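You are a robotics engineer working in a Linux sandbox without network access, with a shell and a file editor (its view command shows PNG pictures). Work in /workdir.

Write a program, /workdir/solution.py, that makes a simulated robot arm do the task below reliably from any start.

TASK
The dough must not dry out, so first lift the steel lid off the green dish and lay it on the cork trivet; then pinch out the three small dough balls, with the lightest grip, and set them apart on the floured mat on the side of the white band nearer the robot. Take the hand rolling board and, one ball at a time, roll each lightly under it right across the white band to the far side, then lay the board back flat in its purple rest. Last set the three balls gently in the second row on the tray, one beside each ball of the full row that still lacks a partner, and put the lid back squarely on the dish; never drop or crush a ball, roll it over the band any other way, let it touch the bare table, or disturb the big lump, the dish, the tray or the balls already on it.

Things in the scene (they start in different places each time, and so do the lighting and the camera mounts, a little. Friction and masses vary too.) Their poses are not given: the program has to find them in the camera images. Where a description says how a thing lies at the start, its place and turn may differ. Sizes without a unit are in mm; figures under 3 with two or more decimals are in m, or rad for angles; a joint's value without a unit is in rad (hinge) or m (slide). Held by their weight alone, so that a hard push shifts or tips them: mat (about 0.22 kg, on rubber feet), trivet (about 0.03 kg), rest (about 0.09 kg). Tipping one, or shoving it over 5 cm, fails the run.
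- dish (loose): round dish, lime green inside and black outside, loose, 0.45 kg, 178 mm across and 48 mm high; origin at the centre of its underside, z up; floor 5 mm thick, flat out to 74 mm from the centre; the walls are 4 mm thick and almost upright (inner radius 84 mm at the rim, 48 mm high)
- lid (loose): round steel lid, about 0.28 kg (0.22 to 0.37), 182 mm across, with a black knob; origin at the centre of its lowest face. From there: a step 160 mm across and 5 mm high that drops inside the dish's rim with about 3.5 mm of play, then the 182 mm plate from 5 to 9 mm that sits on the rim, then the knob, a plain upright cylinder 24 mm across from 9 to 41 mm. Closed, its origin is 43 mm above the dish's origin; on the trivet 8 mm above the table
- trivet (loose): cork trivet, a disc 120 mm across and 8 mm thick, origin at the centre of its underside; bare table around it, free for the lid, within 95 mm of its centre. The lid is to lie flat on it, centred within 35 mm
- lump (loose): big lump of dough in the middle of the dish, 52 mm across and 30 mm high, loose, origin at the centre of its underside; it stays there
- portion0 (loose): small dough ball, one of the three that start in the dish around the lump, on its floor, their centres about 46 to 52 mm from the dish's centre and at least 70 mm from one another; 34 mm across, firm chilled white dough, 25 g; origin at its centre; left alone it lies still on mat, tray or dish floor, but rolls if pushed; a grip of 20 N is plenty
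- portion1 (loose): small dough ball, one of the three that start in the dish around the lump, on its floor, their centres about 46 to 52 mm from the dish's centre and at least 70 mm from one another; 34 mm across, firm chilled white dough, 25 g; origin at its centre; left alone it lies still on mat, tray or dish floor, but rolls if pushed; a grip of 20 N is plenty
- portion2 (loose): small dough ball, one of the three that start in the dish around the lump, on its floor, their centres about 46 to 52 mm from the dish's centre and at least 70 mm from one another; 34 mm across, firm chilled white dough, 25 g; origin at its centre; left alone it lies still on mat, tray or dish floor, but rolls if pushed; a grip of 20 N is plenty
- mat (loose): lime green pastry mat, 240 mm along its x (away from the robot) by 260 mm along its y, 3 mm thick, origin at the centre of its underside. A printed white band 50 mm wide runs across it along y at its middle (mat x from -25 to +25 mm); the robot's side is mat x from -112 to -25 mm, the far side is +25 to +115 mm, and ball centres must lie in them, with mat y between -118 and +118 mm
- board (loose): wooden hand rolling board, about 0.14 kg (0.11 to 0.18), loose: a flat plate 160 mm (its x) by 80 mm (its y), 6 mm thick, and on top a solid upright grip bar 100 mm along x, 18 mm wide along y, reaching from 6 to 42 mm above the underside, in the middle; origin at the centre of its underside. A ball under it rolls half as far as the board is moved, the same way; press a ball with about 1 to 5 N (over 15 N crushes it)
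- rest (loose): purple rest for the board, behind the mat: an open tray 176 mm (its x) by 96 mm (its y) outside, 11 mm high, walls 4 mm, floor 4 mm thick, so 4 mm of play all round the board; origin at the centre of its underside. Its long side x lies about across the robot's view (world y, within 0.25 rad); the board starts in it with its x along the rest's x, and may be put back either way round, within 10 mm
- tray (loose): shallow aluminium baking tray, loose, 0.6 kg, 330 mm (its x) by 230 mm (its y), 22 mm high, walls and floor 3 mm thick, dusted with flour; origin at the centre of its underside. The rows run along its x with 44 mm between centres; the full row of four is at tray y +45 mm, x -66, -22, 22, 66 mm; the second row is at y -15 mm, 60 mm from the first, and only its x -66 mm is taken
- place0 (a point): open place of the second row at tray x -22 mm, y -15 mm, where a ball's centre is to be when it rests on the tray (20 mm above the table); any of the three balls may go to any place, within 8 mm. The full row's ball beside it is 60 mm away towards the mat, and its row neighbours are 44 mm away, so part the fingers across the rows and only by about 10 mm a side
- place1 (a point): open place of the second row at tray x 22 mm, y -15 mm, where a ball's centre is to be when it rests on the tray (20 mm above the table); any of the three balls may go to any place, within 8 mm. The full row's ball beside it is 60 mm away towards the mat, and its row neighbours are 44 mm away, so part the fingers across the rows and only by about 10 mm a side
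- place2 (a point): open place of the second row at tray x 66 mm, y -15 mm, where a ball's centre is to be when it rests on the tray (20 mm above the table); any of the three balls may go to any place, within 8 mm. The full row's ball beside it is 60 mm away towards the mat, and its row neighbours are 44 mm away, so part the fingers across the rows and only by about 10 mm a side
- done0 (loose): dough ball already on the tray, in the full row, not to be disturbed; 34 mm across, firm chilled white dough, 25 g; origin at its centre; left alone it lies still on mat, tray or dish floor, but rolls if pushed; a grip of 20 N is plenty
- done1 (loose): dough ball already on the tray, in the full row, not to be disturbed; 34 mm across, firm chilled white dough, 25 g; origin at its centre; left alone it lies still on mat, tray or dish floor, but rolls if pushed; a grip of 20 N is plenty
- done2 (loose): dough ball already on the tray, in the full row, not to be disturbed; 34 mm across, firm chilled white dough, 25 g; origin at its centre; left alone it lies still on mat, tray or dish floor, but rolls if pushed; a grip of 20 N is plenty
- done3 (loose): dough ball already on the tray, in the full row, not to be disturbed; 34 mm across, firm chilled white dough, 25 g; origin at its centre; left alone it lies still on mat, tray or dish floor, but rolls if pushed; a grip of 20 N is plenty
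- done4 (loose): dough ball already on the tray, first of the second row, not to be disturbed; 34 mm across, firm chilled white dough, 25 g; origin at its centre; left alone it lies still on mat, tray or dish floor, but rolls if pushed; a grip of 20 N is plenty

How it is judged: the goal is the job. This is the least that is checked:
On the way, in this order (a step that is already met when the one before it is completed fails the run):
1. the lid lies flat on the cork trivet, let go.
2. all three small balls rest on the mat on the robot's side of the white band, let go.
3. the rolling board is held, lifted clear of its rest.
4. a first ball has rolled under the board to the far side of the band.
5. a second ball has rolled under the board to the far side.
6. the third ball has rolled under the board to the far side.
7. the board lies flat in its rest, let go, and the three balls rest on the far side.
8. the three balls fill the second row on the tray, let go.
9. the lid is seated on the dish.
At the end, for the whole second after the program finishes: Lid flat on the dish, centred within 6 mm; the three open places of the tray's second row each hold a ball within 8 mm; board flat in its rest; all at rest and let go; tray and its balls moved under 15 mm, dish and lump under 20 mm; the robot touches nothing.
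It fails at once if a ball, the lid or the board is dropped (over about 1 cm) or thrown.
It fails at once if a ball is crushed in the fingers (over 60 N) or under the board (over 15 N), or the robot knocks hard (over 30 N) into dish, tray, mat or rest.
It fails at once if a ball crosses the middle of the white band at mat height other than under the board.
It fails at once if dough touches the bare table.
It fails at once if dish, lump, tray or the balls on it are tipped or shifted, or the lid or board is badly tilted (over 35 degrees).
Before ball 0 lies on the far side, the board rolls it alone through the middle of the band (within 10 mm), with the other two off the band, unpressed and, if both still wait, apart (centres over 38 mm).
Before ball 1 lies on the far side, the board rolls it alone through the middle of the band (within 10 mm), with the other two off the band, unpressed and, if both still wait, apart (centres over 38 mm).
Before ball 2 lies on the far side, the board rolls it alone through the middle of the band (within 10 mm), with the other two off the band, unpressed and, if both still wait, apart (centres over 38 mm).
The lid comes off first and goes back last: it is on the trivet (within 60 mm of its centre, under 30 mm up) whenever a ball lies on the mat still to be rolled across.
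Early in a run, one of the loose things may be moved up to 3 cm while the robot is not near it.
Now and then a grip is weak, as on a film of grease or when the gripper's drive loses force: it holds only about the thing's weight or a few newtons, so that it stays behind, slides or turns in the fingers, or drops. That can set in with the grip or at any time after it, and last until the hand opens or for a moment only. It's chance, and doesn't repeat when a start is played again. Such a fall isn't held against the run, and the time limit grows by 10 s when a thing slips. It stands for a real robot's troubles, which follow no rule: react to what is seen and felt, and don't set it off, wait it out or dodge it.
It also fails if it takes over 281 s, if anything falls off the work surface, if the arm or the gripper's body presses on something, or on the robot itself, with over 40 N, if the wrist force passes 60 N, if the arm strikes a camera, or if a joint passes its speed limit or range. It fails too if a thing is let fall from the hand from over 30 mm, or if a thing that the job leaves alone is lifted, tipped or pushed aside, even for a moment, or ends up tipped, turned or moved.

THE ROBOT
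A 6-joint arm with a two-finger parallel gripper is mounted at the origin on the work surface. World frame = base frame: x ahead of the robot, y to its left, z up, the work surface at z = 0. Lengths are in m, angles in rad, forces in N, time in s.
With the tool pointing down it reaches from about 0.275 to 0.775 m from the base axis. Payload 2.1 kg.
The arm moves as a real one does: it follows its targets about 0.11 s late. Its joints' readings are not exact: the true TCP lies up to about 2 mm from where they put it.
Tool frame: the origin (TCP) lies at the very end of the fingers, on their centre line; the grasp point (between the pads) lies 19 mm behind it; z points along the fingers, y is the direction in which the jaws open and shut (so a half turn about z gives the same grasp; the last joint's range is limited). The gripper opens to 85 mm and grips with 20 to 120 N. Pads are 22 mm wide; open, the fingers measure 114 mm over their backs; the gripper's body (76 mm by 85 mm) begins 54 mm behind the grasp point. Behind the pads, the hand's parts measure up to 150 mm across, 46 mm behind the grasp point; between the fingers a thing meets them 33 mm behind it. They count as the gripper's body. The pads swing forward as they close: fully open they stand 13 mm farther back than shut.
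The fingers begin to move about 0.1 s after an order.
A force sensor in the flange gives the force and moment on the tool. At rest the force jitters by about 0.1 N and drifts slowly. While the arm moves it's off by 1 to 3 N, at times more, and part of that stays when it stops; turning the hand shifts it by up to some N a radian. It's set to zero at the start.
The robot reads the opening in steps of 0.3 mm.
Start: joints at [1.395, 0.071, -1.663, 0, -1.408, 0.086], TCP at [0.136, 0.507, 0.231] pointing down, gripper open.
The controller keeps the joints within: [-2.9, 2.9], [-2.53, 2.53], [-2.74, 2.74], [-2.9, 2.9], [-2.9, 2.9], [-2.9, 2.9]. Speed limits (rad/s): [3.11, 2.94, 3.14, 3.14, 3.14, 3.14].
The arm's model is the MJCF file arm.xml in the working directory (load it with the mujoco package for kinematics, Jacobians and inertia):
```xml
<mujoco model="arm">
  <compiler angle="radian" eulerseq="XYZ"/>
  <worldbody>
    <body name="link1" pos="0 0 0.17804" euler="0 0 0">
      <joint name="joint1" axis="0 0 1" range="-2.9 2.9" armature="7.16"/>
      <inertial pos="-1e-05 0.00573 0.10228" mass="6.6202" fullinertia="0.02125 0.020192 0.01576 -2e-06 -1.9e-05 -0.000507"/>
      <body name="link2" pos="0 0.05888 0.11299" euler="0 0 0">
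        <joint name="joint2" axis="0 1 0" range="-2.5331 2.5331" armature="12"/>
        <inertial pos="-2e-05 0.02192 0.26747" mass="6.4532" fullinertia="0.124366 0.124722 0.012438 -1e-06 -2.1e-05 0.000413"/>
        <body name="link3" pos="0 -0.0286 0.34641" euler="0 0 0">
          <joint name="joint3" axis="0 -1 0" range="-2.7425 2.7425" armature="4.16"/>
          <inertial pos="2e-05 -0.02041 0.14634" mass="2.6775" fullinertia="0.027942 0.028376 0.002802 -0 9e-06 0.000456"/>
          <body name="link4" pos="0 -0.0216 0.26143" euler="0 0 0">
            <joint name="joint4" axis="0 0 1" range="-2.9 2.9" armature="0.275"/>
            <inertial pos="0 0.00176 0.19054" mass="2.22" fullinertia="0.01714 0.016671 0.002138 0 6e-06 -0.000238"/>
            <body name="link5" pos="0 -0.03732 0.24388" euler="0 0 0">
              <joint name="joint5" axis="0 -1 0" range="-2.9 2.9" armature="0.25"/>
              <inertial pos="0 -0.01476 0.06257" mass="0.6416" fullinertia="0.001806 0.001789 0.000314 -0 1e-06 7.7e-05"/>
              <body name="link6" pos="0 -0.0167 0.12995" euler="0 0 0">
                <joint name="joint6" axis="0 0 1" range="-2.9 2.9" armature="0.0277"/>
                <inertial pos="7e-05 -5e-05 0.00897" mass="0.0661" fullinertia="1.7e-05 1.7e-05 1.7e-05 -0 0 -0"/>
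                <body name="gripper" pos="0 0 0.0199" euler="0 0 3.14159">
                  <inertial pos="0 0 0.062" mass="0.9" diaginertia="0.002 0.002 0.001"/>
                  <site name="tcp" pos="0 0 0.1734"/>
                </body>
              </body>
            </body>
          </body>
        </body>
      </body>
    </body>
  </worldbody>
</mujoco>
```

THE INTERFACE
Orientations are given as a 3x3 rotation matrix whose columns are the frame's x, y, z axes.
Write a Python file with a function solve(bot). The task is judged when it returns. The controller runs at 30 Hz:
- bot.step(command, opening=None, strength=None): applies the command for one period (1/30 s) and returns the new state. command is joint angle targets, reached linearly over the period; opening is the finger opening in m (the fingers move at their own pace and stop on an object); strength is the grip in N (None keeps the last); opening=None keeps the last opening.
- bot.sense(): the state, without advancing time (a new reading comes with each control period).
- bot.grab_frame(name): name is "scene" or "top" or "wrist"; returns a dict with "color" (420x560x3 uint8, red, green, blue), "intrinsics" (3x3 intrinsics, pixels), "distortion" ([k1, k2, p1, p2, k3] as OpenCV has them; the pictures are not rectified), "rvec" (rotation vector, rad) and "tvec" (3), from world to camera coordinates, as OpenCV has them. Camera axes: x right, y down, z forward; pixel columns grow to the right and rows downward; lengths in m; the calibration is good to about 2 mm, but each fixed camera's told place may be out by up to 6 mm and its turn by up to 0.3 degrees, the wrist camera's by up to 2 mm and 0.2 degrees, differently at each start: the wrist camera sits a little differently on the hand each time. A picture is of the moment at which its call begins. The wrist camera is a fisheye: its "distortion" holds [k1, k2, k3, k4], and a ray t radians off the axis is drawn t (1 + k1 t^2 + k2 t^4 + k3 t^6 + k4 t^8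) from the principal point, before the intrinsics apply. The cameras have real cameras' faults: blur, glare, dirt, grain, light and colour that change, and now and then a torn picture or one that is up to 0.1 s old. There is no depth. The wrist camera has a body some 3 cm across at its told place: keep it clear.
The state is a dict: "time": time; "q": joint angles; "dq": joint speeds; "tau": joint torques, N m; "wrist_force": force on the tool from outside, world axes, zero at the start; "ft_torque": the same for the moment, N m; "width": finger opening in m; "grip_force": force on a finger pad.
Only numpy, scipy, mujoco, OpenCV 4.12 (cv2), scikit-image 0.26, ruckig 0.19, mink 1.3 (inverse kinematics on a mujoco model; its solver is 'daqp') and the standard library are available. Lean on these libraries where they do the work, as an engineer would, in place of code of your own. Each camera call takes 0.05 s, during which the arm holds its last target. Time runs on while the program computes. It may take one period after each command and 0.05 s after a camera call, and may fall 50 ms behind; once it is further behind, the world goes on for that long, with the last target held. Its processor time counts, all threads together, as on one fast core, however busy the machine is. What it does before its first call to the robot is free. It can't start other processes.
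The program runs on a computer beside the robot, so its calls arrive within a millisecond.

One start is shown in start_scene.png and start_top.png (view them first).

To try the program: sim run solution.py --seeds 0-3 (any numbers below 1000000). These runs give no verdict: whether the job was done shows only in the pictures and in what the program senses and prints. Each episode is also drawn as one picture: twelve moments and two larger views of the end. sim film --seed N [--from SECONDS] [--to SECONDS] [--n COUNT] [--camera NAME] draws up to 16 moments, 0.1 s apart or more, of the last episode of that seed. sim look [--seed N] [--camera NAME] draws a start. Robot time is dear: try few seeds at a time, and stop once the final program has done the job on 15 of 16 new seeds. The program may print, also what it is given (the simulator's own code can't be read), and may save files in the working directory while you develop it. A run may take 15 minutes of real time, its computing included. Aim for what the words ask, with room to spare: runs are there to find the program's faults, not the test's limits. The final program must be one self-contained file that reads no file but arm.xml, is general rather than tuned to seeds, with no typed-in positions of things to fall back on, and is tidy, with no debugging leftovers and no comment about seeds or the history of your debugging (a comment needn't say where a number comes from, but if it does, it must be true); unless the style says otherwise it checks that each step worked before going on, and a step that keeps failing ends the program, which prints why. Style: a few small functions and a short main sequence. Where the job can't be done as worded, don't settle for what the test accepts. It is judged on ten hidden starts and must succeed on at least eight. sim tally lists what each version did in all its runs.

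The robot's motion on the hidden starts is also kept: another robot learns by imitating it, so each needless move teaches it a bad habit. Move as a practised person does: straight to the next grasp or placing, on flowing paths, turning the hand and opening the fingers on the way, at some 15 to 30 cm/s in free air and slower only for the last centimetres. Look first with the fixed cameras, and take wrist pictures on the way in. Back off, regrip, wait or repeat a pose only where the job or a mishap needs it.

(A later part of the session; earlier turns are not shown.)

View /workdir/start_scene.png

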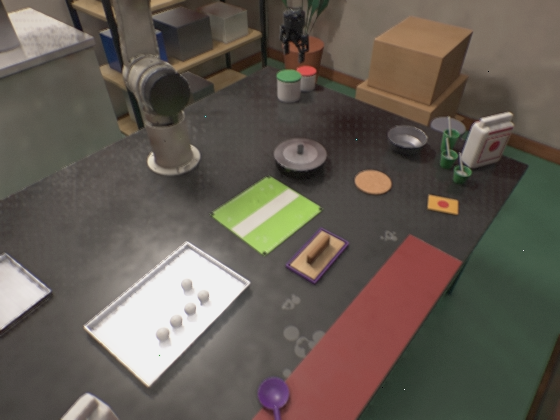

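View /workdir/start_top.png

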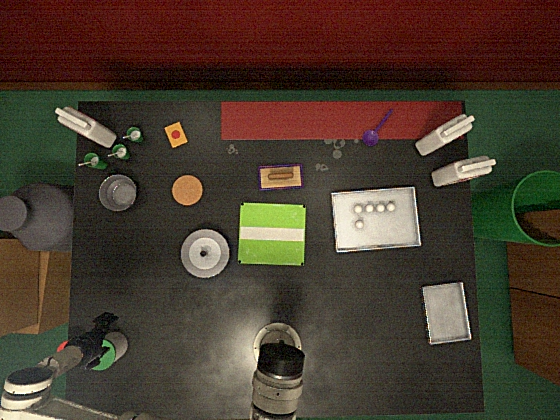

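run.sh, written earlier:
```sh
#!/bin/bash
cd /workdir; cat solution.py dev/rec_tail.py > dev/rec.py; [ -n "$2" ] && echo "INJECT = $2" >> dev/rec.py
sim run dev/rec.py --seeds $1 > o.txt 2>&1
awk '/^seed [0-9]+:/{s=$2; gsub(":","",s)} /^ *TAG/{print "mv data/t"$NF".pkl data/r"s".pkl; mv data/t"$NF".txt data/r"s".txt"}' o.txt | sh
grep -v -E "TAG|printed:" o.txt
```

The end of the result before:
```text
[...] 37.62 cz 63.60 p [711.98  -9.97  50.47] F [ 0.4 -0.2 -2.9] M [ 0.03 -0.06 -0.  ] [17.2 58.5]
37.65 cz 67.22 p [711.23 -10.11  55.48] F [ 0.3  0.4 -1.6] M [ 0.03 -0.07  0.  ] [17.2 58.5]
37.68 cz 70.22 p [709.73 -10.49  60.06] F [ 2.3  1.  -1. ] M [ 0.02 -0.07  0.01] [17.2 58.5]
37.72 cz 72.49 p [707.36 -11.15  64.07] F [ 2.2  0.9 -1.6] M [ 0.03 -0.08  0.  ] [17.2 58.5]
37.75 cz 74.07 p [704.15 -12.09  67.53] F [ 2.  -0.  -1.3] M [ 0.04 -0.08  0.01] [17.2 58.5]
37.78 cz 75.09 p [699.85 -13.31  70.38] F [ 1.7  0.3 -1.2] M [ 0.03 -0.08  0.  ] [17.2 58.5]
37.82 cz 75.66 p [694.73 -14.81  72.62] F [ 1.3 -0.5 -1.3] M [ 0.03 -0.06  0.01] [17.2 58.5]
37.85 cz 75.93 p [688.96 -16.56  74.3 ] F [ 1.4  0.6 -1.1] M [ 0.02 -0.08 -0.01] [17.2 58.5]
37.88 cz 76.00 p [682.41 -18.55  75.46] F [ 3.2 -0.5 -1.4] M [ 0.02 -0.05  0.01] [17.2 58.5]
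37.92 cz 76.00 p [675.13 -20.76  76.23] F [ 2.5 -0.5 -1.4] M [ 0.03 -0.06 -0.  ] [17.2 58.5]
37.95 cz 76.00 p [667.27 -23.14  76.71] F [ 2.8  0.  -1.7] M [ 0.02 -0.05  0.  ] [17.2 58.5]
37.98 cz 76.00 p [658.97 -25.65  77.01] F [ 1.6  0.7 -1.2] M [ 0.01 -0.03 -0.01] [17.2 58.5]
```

```bash
cd /workdir && python3 dev/plot.py 14 6-28 && cp p.png p1.png && python3 dev/plot.py 14 37-78 && python3 dev/ana.py 14
```

View /workdir/p1.png

View /workdir/p.png

```text
14 vs partner -0.8+0.9j(q0.9) 0.3-0.0j(q0.9) -0.1+0.3j(q0.9) roll N [1.1 2.7 4.7 5.3] late [(0.2, 0.37), (31.5, 0.36), (35.2, 0.34)]
   gaps li:-0.5 ba:0.4 ba:0.5 ba:0.5 bo:0.1 bo:0.2 bo:0.1 bo:-0.0 ba:-0.4 ba:-0.5 ba:-0.5 li:0.5
```

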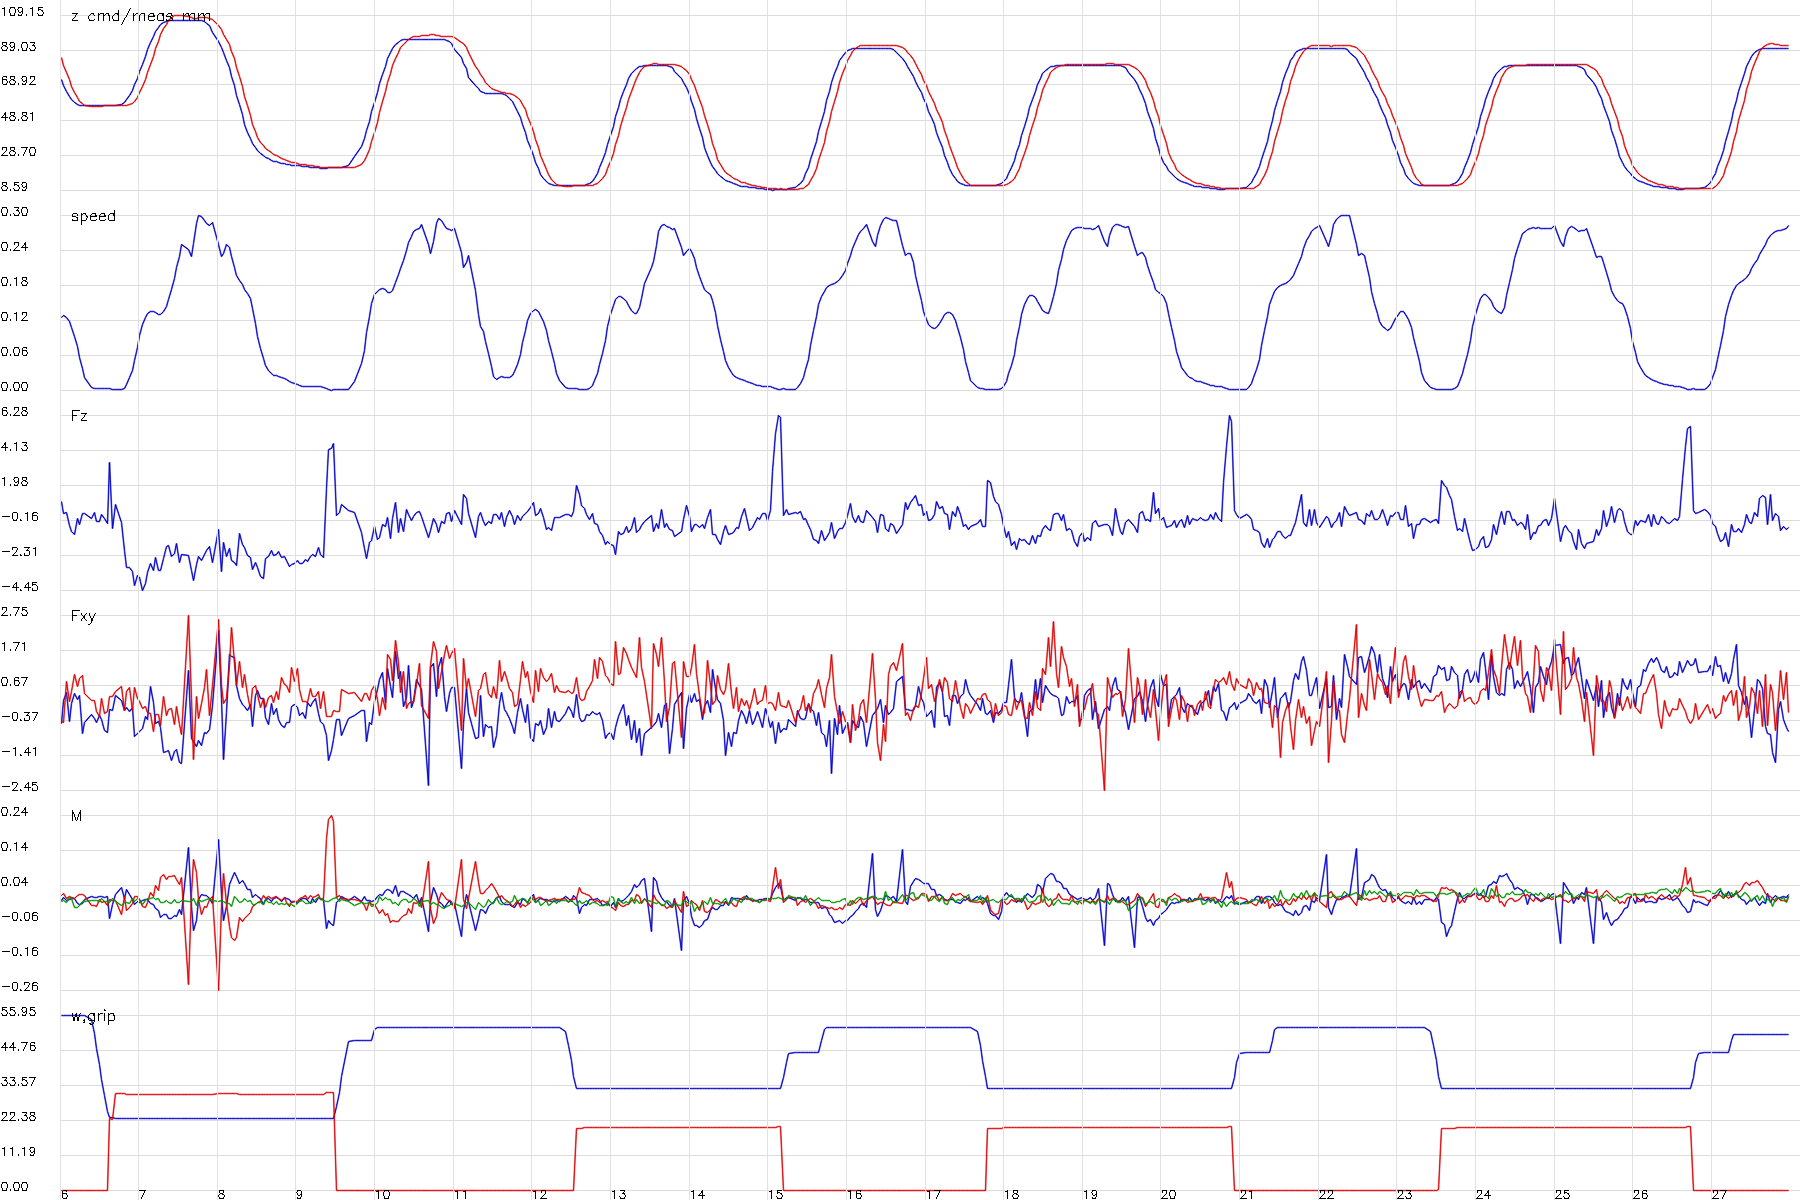

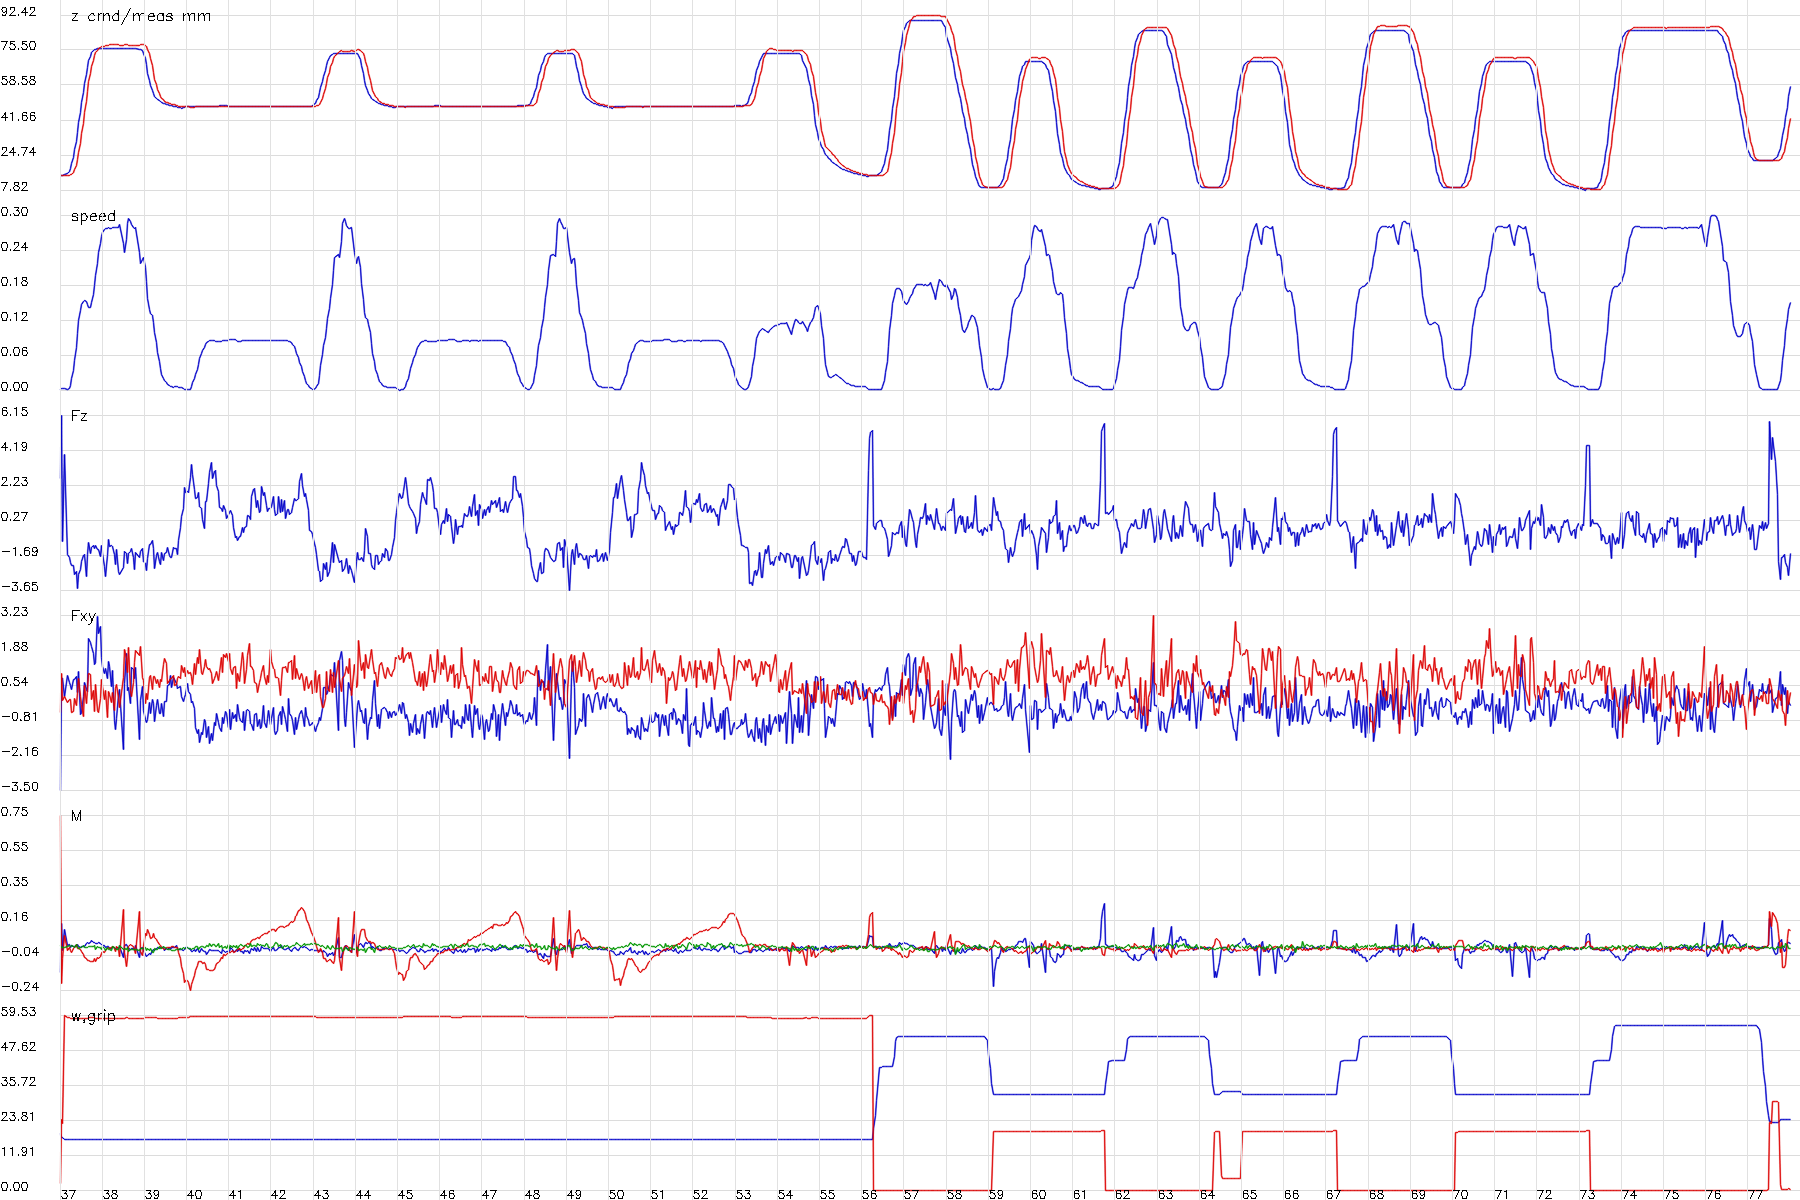

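```bash
cd /workdir && md5sum solution.py && time sim run solution.py --seeds 100-103
```

```text
3eb2e24b6c45eb5a7fa65e50308b7077  solution.py
seed 100: ran (80.83 s, 0.3 s of it while the program computed)
  peaks (forces smoothed over 0.04 s; joint_speed as a share of its limit): {'wrist_N': 6.14, 'joint_speed': 0.7}
  printed:
    ball_to_tray: the ball slipped out of the fingers
    ball_to_tray: the wrist camera does not show the ball clearly
    Done.
seed 101: ran (79.83 s, 0.33 s of it while the program computed)
  peaks (forces smoothed over 0.04 s; joint_speed as a share of its limit): {'wrist_N': 14.98, 'joint_speed': 0.62}
  printed:
    roll_balls: a ball has yet to cross the band
    Done.
seed 102: ran (72.01 s, 0.34 s of it while the program computed)
  peaks (forces smoothed over 0.04 s; joint_speed as a share of its limit): {'wrist_N': 6.86, 'joint_speed': 0.67}
  printed:
    Done.
seed 103: ran (71.16 s, 0.34 s of it while the program computed)
  peaks (forces smoothed over 0.04 s; joint_speed as a share of its limit): {'wrist_N': 16.24, 'joint_speed': 0.6}
  printed:
    Done.
seed 100 drawn, picture: /workdir/pics/film_43_100.png
seed 101 drawn, picture: /workdir/pics/film_43_101.png
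seed 102 drawn, picture: /workdir/pics/film_43_102.png
seed 103 drawn, picture: /workdir/pics/film_43_103.png
4 run

real	3m33.488s
user	0m0.057s
sys	0m0.005s
```

View /workdir/pics/film_43_100.png

View /workdir/pics/film_43_101.png

View /workdir/pics/film_43_102.png

View /workdir/pics/film_43_103.png

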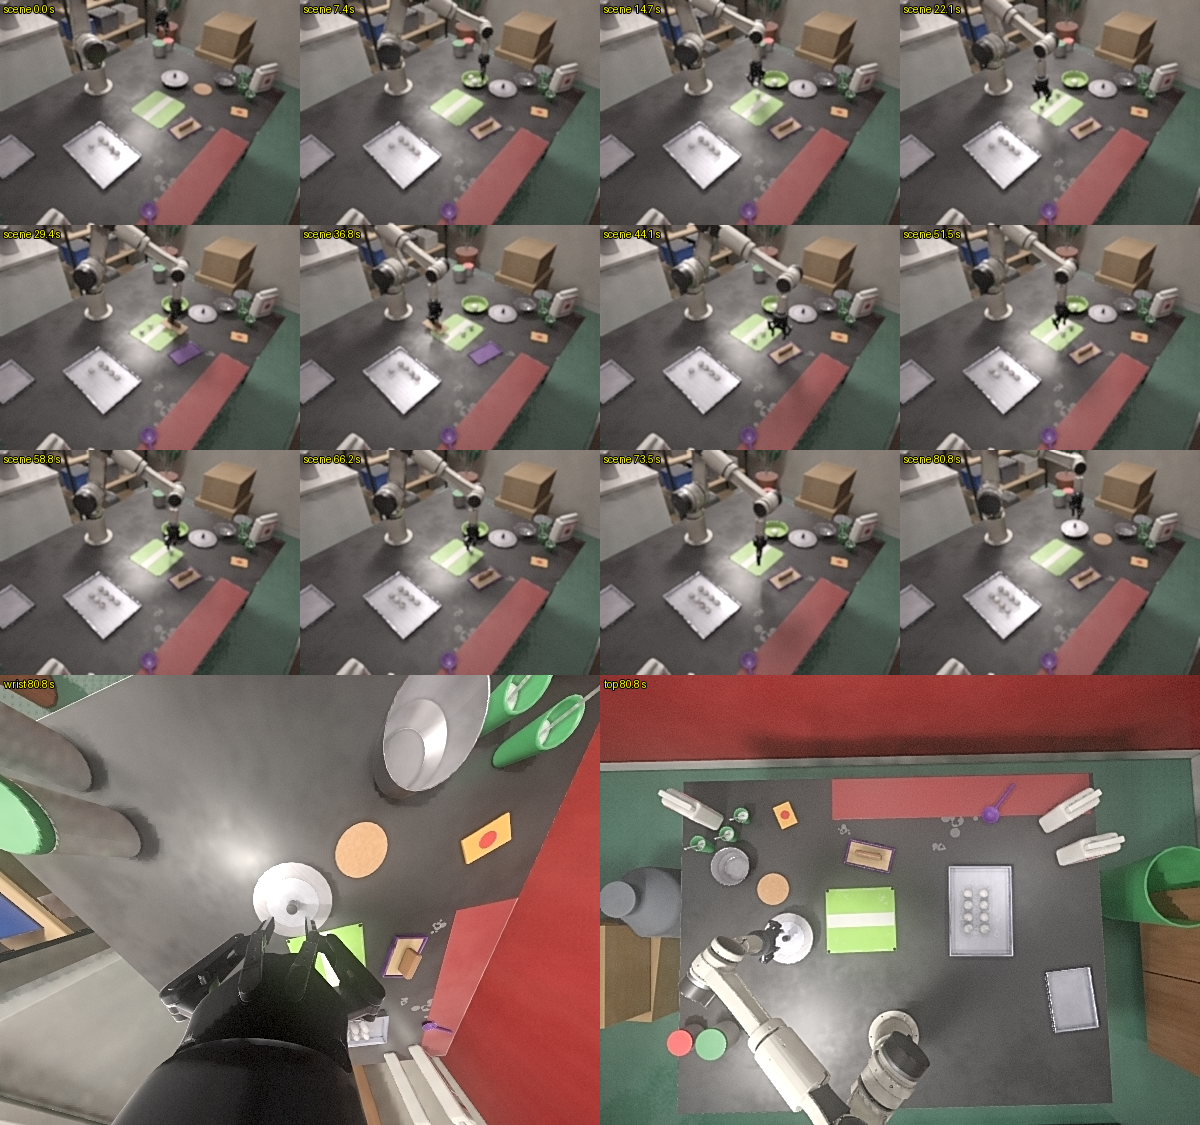

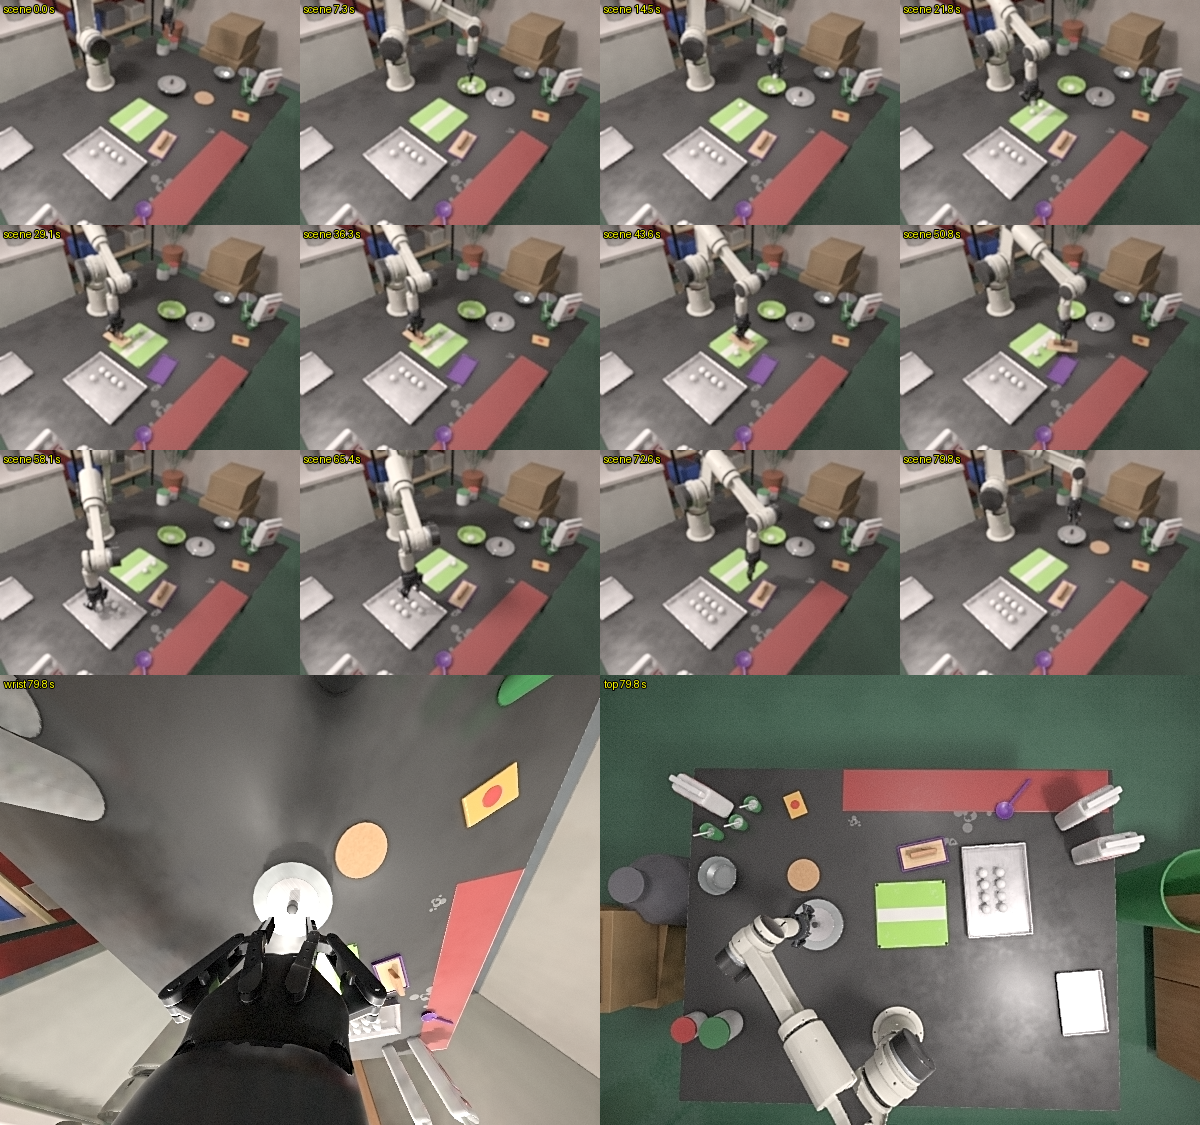

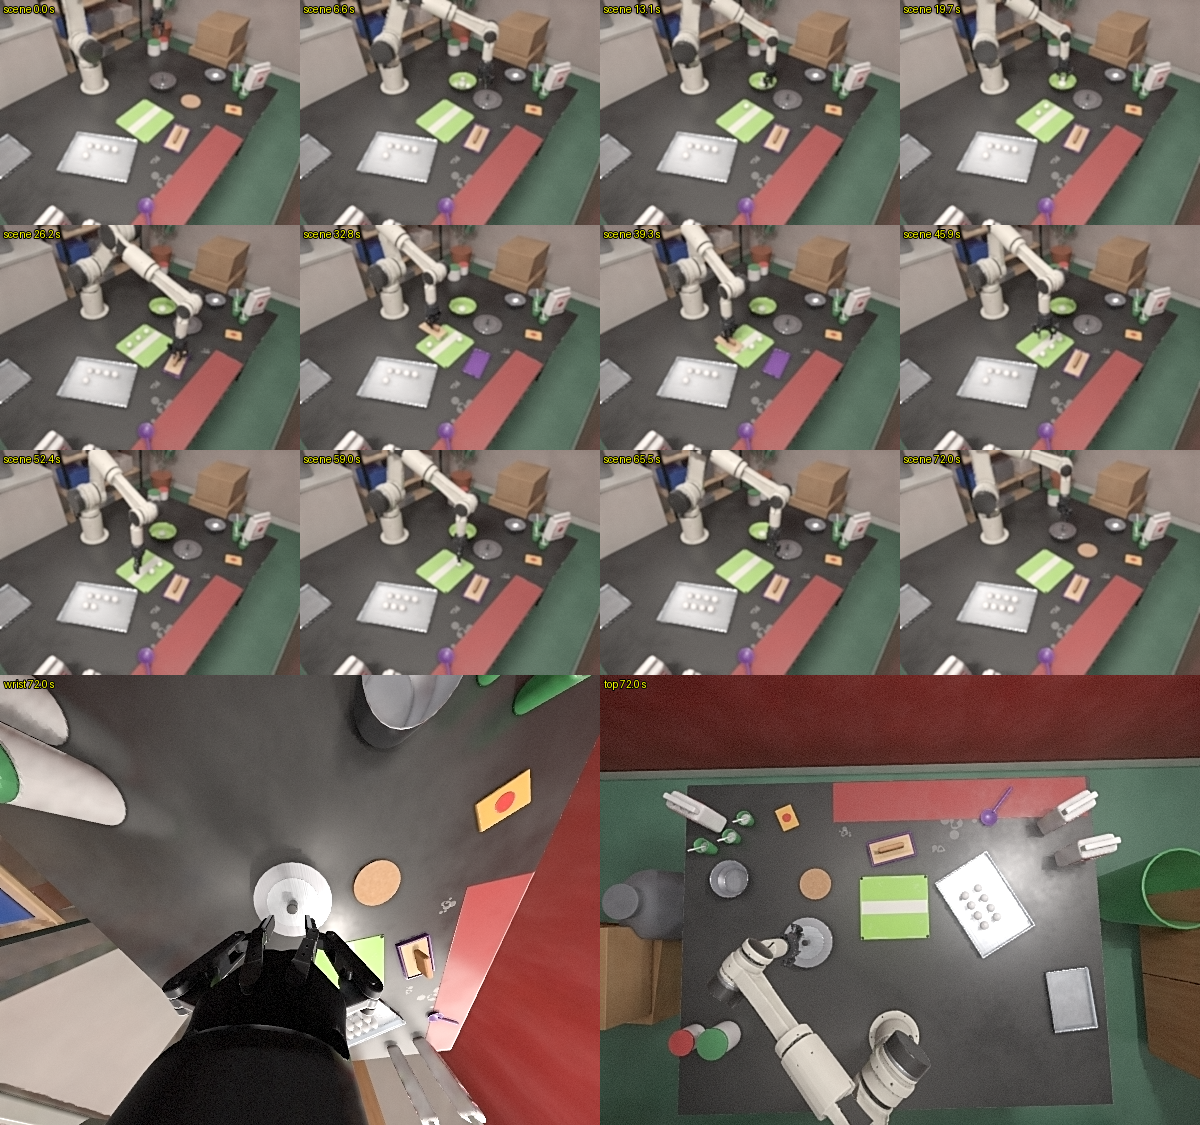

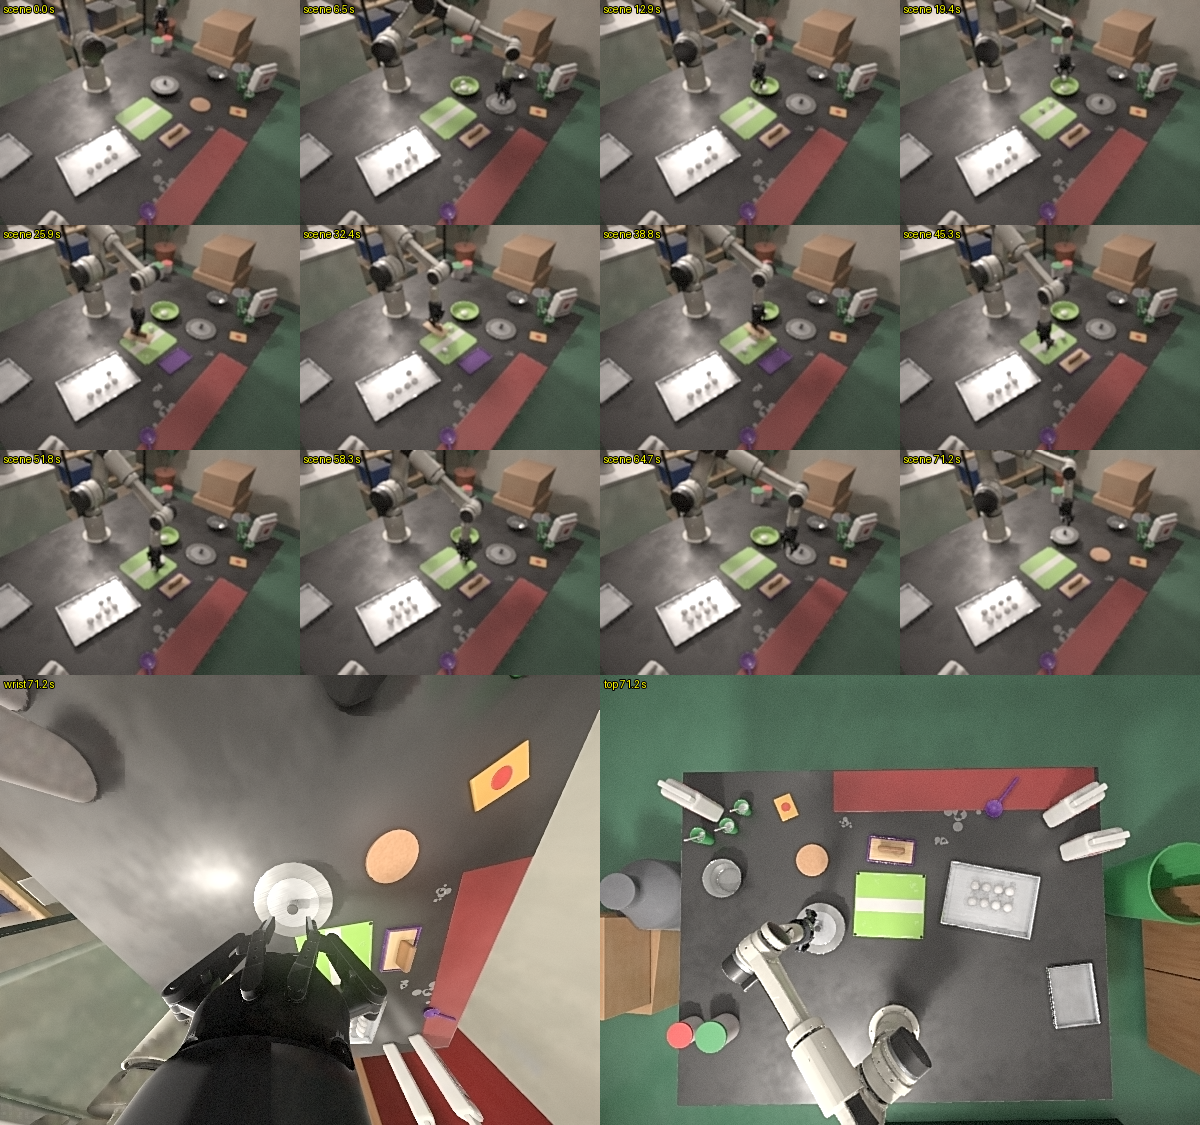

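```bash
cd /workdir && sim film --seed 101 --from 25.5 --to 31.5 --n 16 --camera wrist; sim film --seed 100 --from 58 --to 67 --n 16 --camera wrist; sim film --seed 103 --from 67 --to 71 --n 16 --camera wrist
```

```text
picture: /workdir/pics/part_1_101.png
picture: /workdir/pics/part_2_100.png
picture: /workdir/pics/part_3_103.png
```

View /workdir/pics/part_1_101.png

View /workdir/pics/part_2_100.png

View /workdir/pics/part_3_103.png

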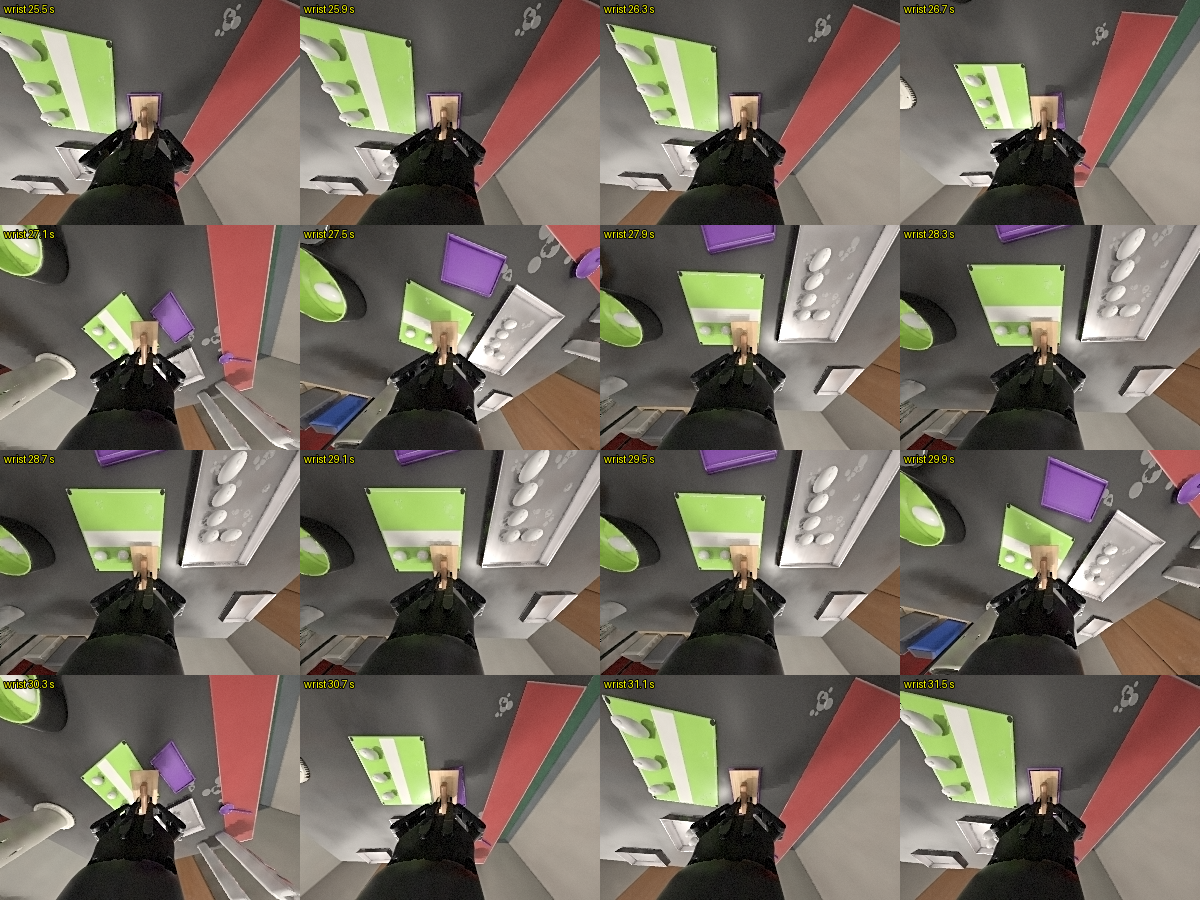

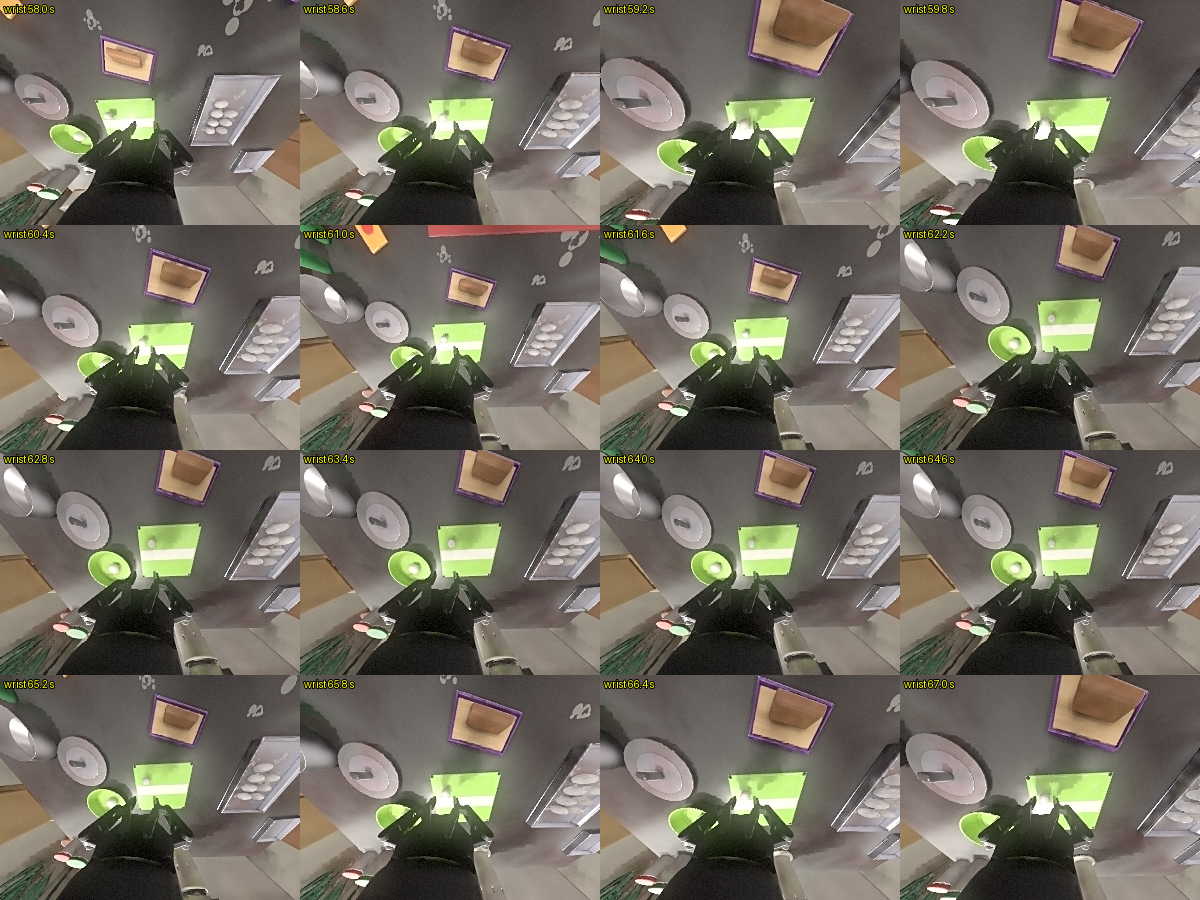

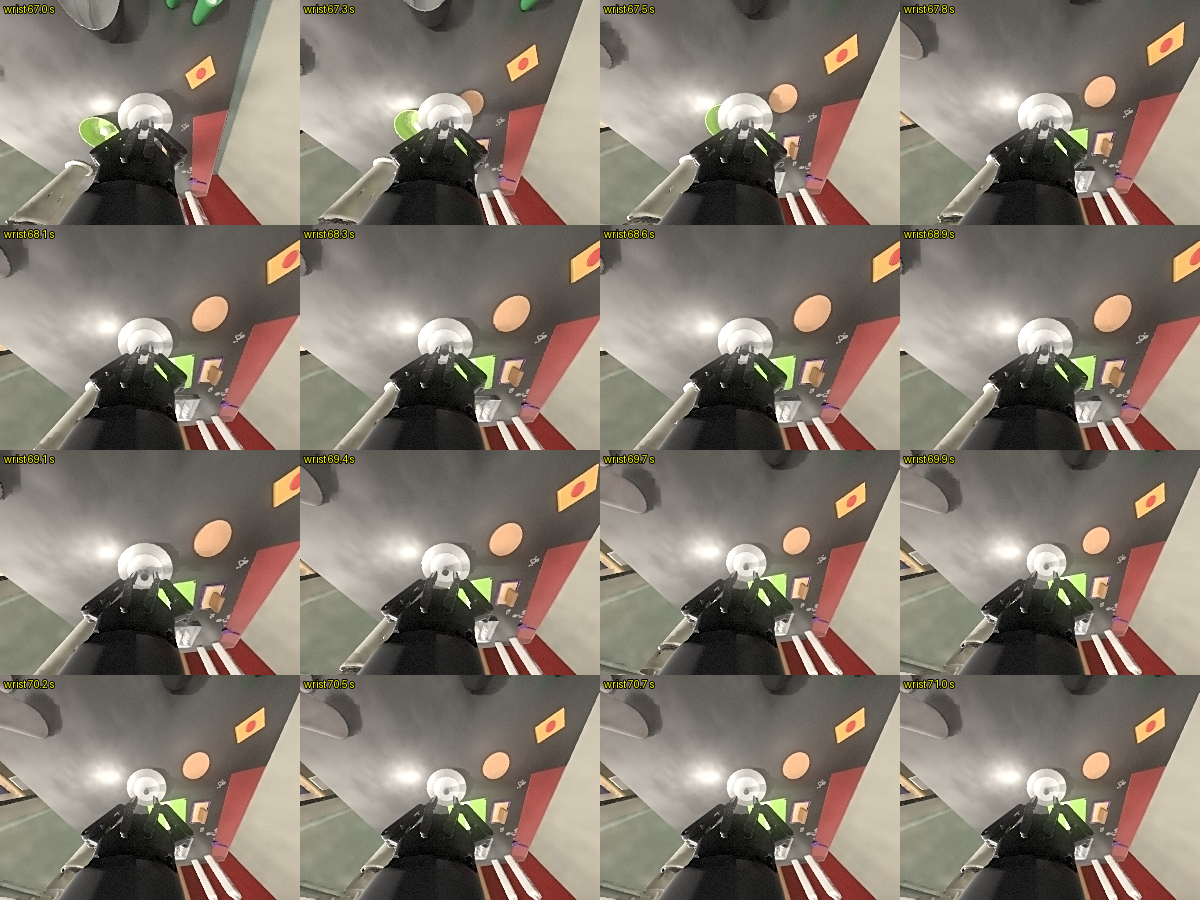

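```bash
cd /workdir && sed -i 's/r.log\[:125\]/r.log[:150]/' dev/rec_tail.py && dev/run.sh 100,101,103 "[('ball',5,0.0,.5,.004)]"; python3 dev/ana.py 100 101 103; cat dev/lib.py
```

```text
seed 100: ran (77.25 s, 0.95 s of it while the program computed)
  peaks (forces smoothed over 0.04 s; joint_speed as a share of its limit): {'wrist_N': 5.84, 'joint_speed': 0.74}
    ball_to_tray: the ball slipped out of the fingers [t=60.1]
    Done.
seed 101: ran (79.86 s, 1.11 s of it while the program computed)
  peaks (forces smoothed over 0.04 s; joint_speed as a share of its limit): {'wrist_N': 6.63, 'joint_speed': 0.62}
    roll_balls: the board slipped out of the fingers [t=26.3]
    ball_to_tray: the ball slipped out of the fingers [t=63.4]
    Done.
seed 103: ran (85.0 s, 0.97 s of it while the program computed)
  peaks (forces smoothed over 0.04 s; joint_speed as a share of its limit): {'wrist_N': 6.44, 'joint_speed': 0.6}
    ball_to_mat: the ball slipped out of the fingers [t=14.1]
    ball_to_tray: the ball slipped out of the fingers [t=56.7]
    ball_to_tray: the wrist camera does not show the ball clearly [t=59.9]
    Done.
seed 100 drawn, picture: /workdir/pics/film_46_100.png
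seed 101 drawn, picture: /workdir/pics/film_46_101.png
seed 103 drawn, picture: /workdir/pics/film_46_103.png
3 run
100 vs partner 1.8+0.8j(q0.8) 1.5+1.4j(q0.8) 1.3+1.8j(q0.8) roll N [0.9 2.2 4.6 4.9] late [(0.2, 0.42)]
   gaps li:-0.4 ba:0.5 ba:0.7 ba:0.5 bo:0.8 bo:0.8 bo:0.9 bo:0.3 ba:-0.4 ba:-0.3 ba:-0.5 li:0.7
101 vs partner 0.4+0.4j(q0.7) -0.4+0.3j(q0.7) -0.3-1.4j(q0.8) roll N [1.3 2.8 4.6 5. ] late [(0.2, 0.41), (27.5, 0.32)]
   gaps li:-0.4 ba:0.5 ba:0.6 ba:0.5 bo:0.3 bo:0.2 bo:0.2 bo:-0.0 ba:-0.5 ba:-0.7 ba:-0.7 li:0.6
103 vs partner -1.4-0.4j(q0.9) -0.3-1.3j(q0.9) -1.5-0.4j(q0.9) roll N [1.3 2.8 4.9 5.5] late [(0.2, 0.42)]
   gaps li:-0.5 ba:0.9 ba:0.5 ba:0.4 bo:0.1 bo:0.0 bo:-0.1 bo:-0.1 ba:-0.5 ba:-0.3 ba:-0.5 li:0.8
import sys,pickle,time; sys.path.insert(0,'dev'); sys.path.insert(0,'.')
from solution import *
from probe import fk
def T(q):
    p,R=fk(q); M=np.eye(4); M[:3,:3]=R; M[:3,3]=p; return M
def cam(f):
    C=np.eye(4); C[:3,:3]=cv2.Rodrigues(np.array(f['rvec']))[0]; C[:3,3]=np.ravel(f['tvec']); return C
def load(r):
    log,st=pickle.load(open(f'data/r{r}.pkl','rb'))
    for n,s,f in log:
        if f['color'].ndim<3: f['color']=cv2.imdecode(f['color'],1)
    s,f=min(((s,f) for n,s,f in log if n=='wrist'),key=lambda a:abs(a[0]['dq']).max())
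    mount=cam(f)@T(s['q']); out=[]
    for n,s,f in log:
        if n=='wrist':
            M=np.linalg.inv(cam(f))@mount; out.append((s['time'],n,View(f,Pose(complex(*M[:2,3]),np.arctan2(M[1,0],M[0,0]),M[2,3]),s['width'])))
        else: out.append((s['time'],n,View(f)))
    return out,st
def holds(st,w):
    on=np.array([abs(s[1]['width']-w)<.0012 and s[1]['grip_force']>5 for s in st]).astype(int); d=np.diff(np.r_[0,on,0])
    P=lambda i:(st[i][1]['time'],complex(*fk(st[i][1]['q'])[0][:2]))
    return [(P(a),P(b-1)) for a,b in zip(np.where(d==1)[0],np.where(d==-1)[0]) if b-a>20]
```

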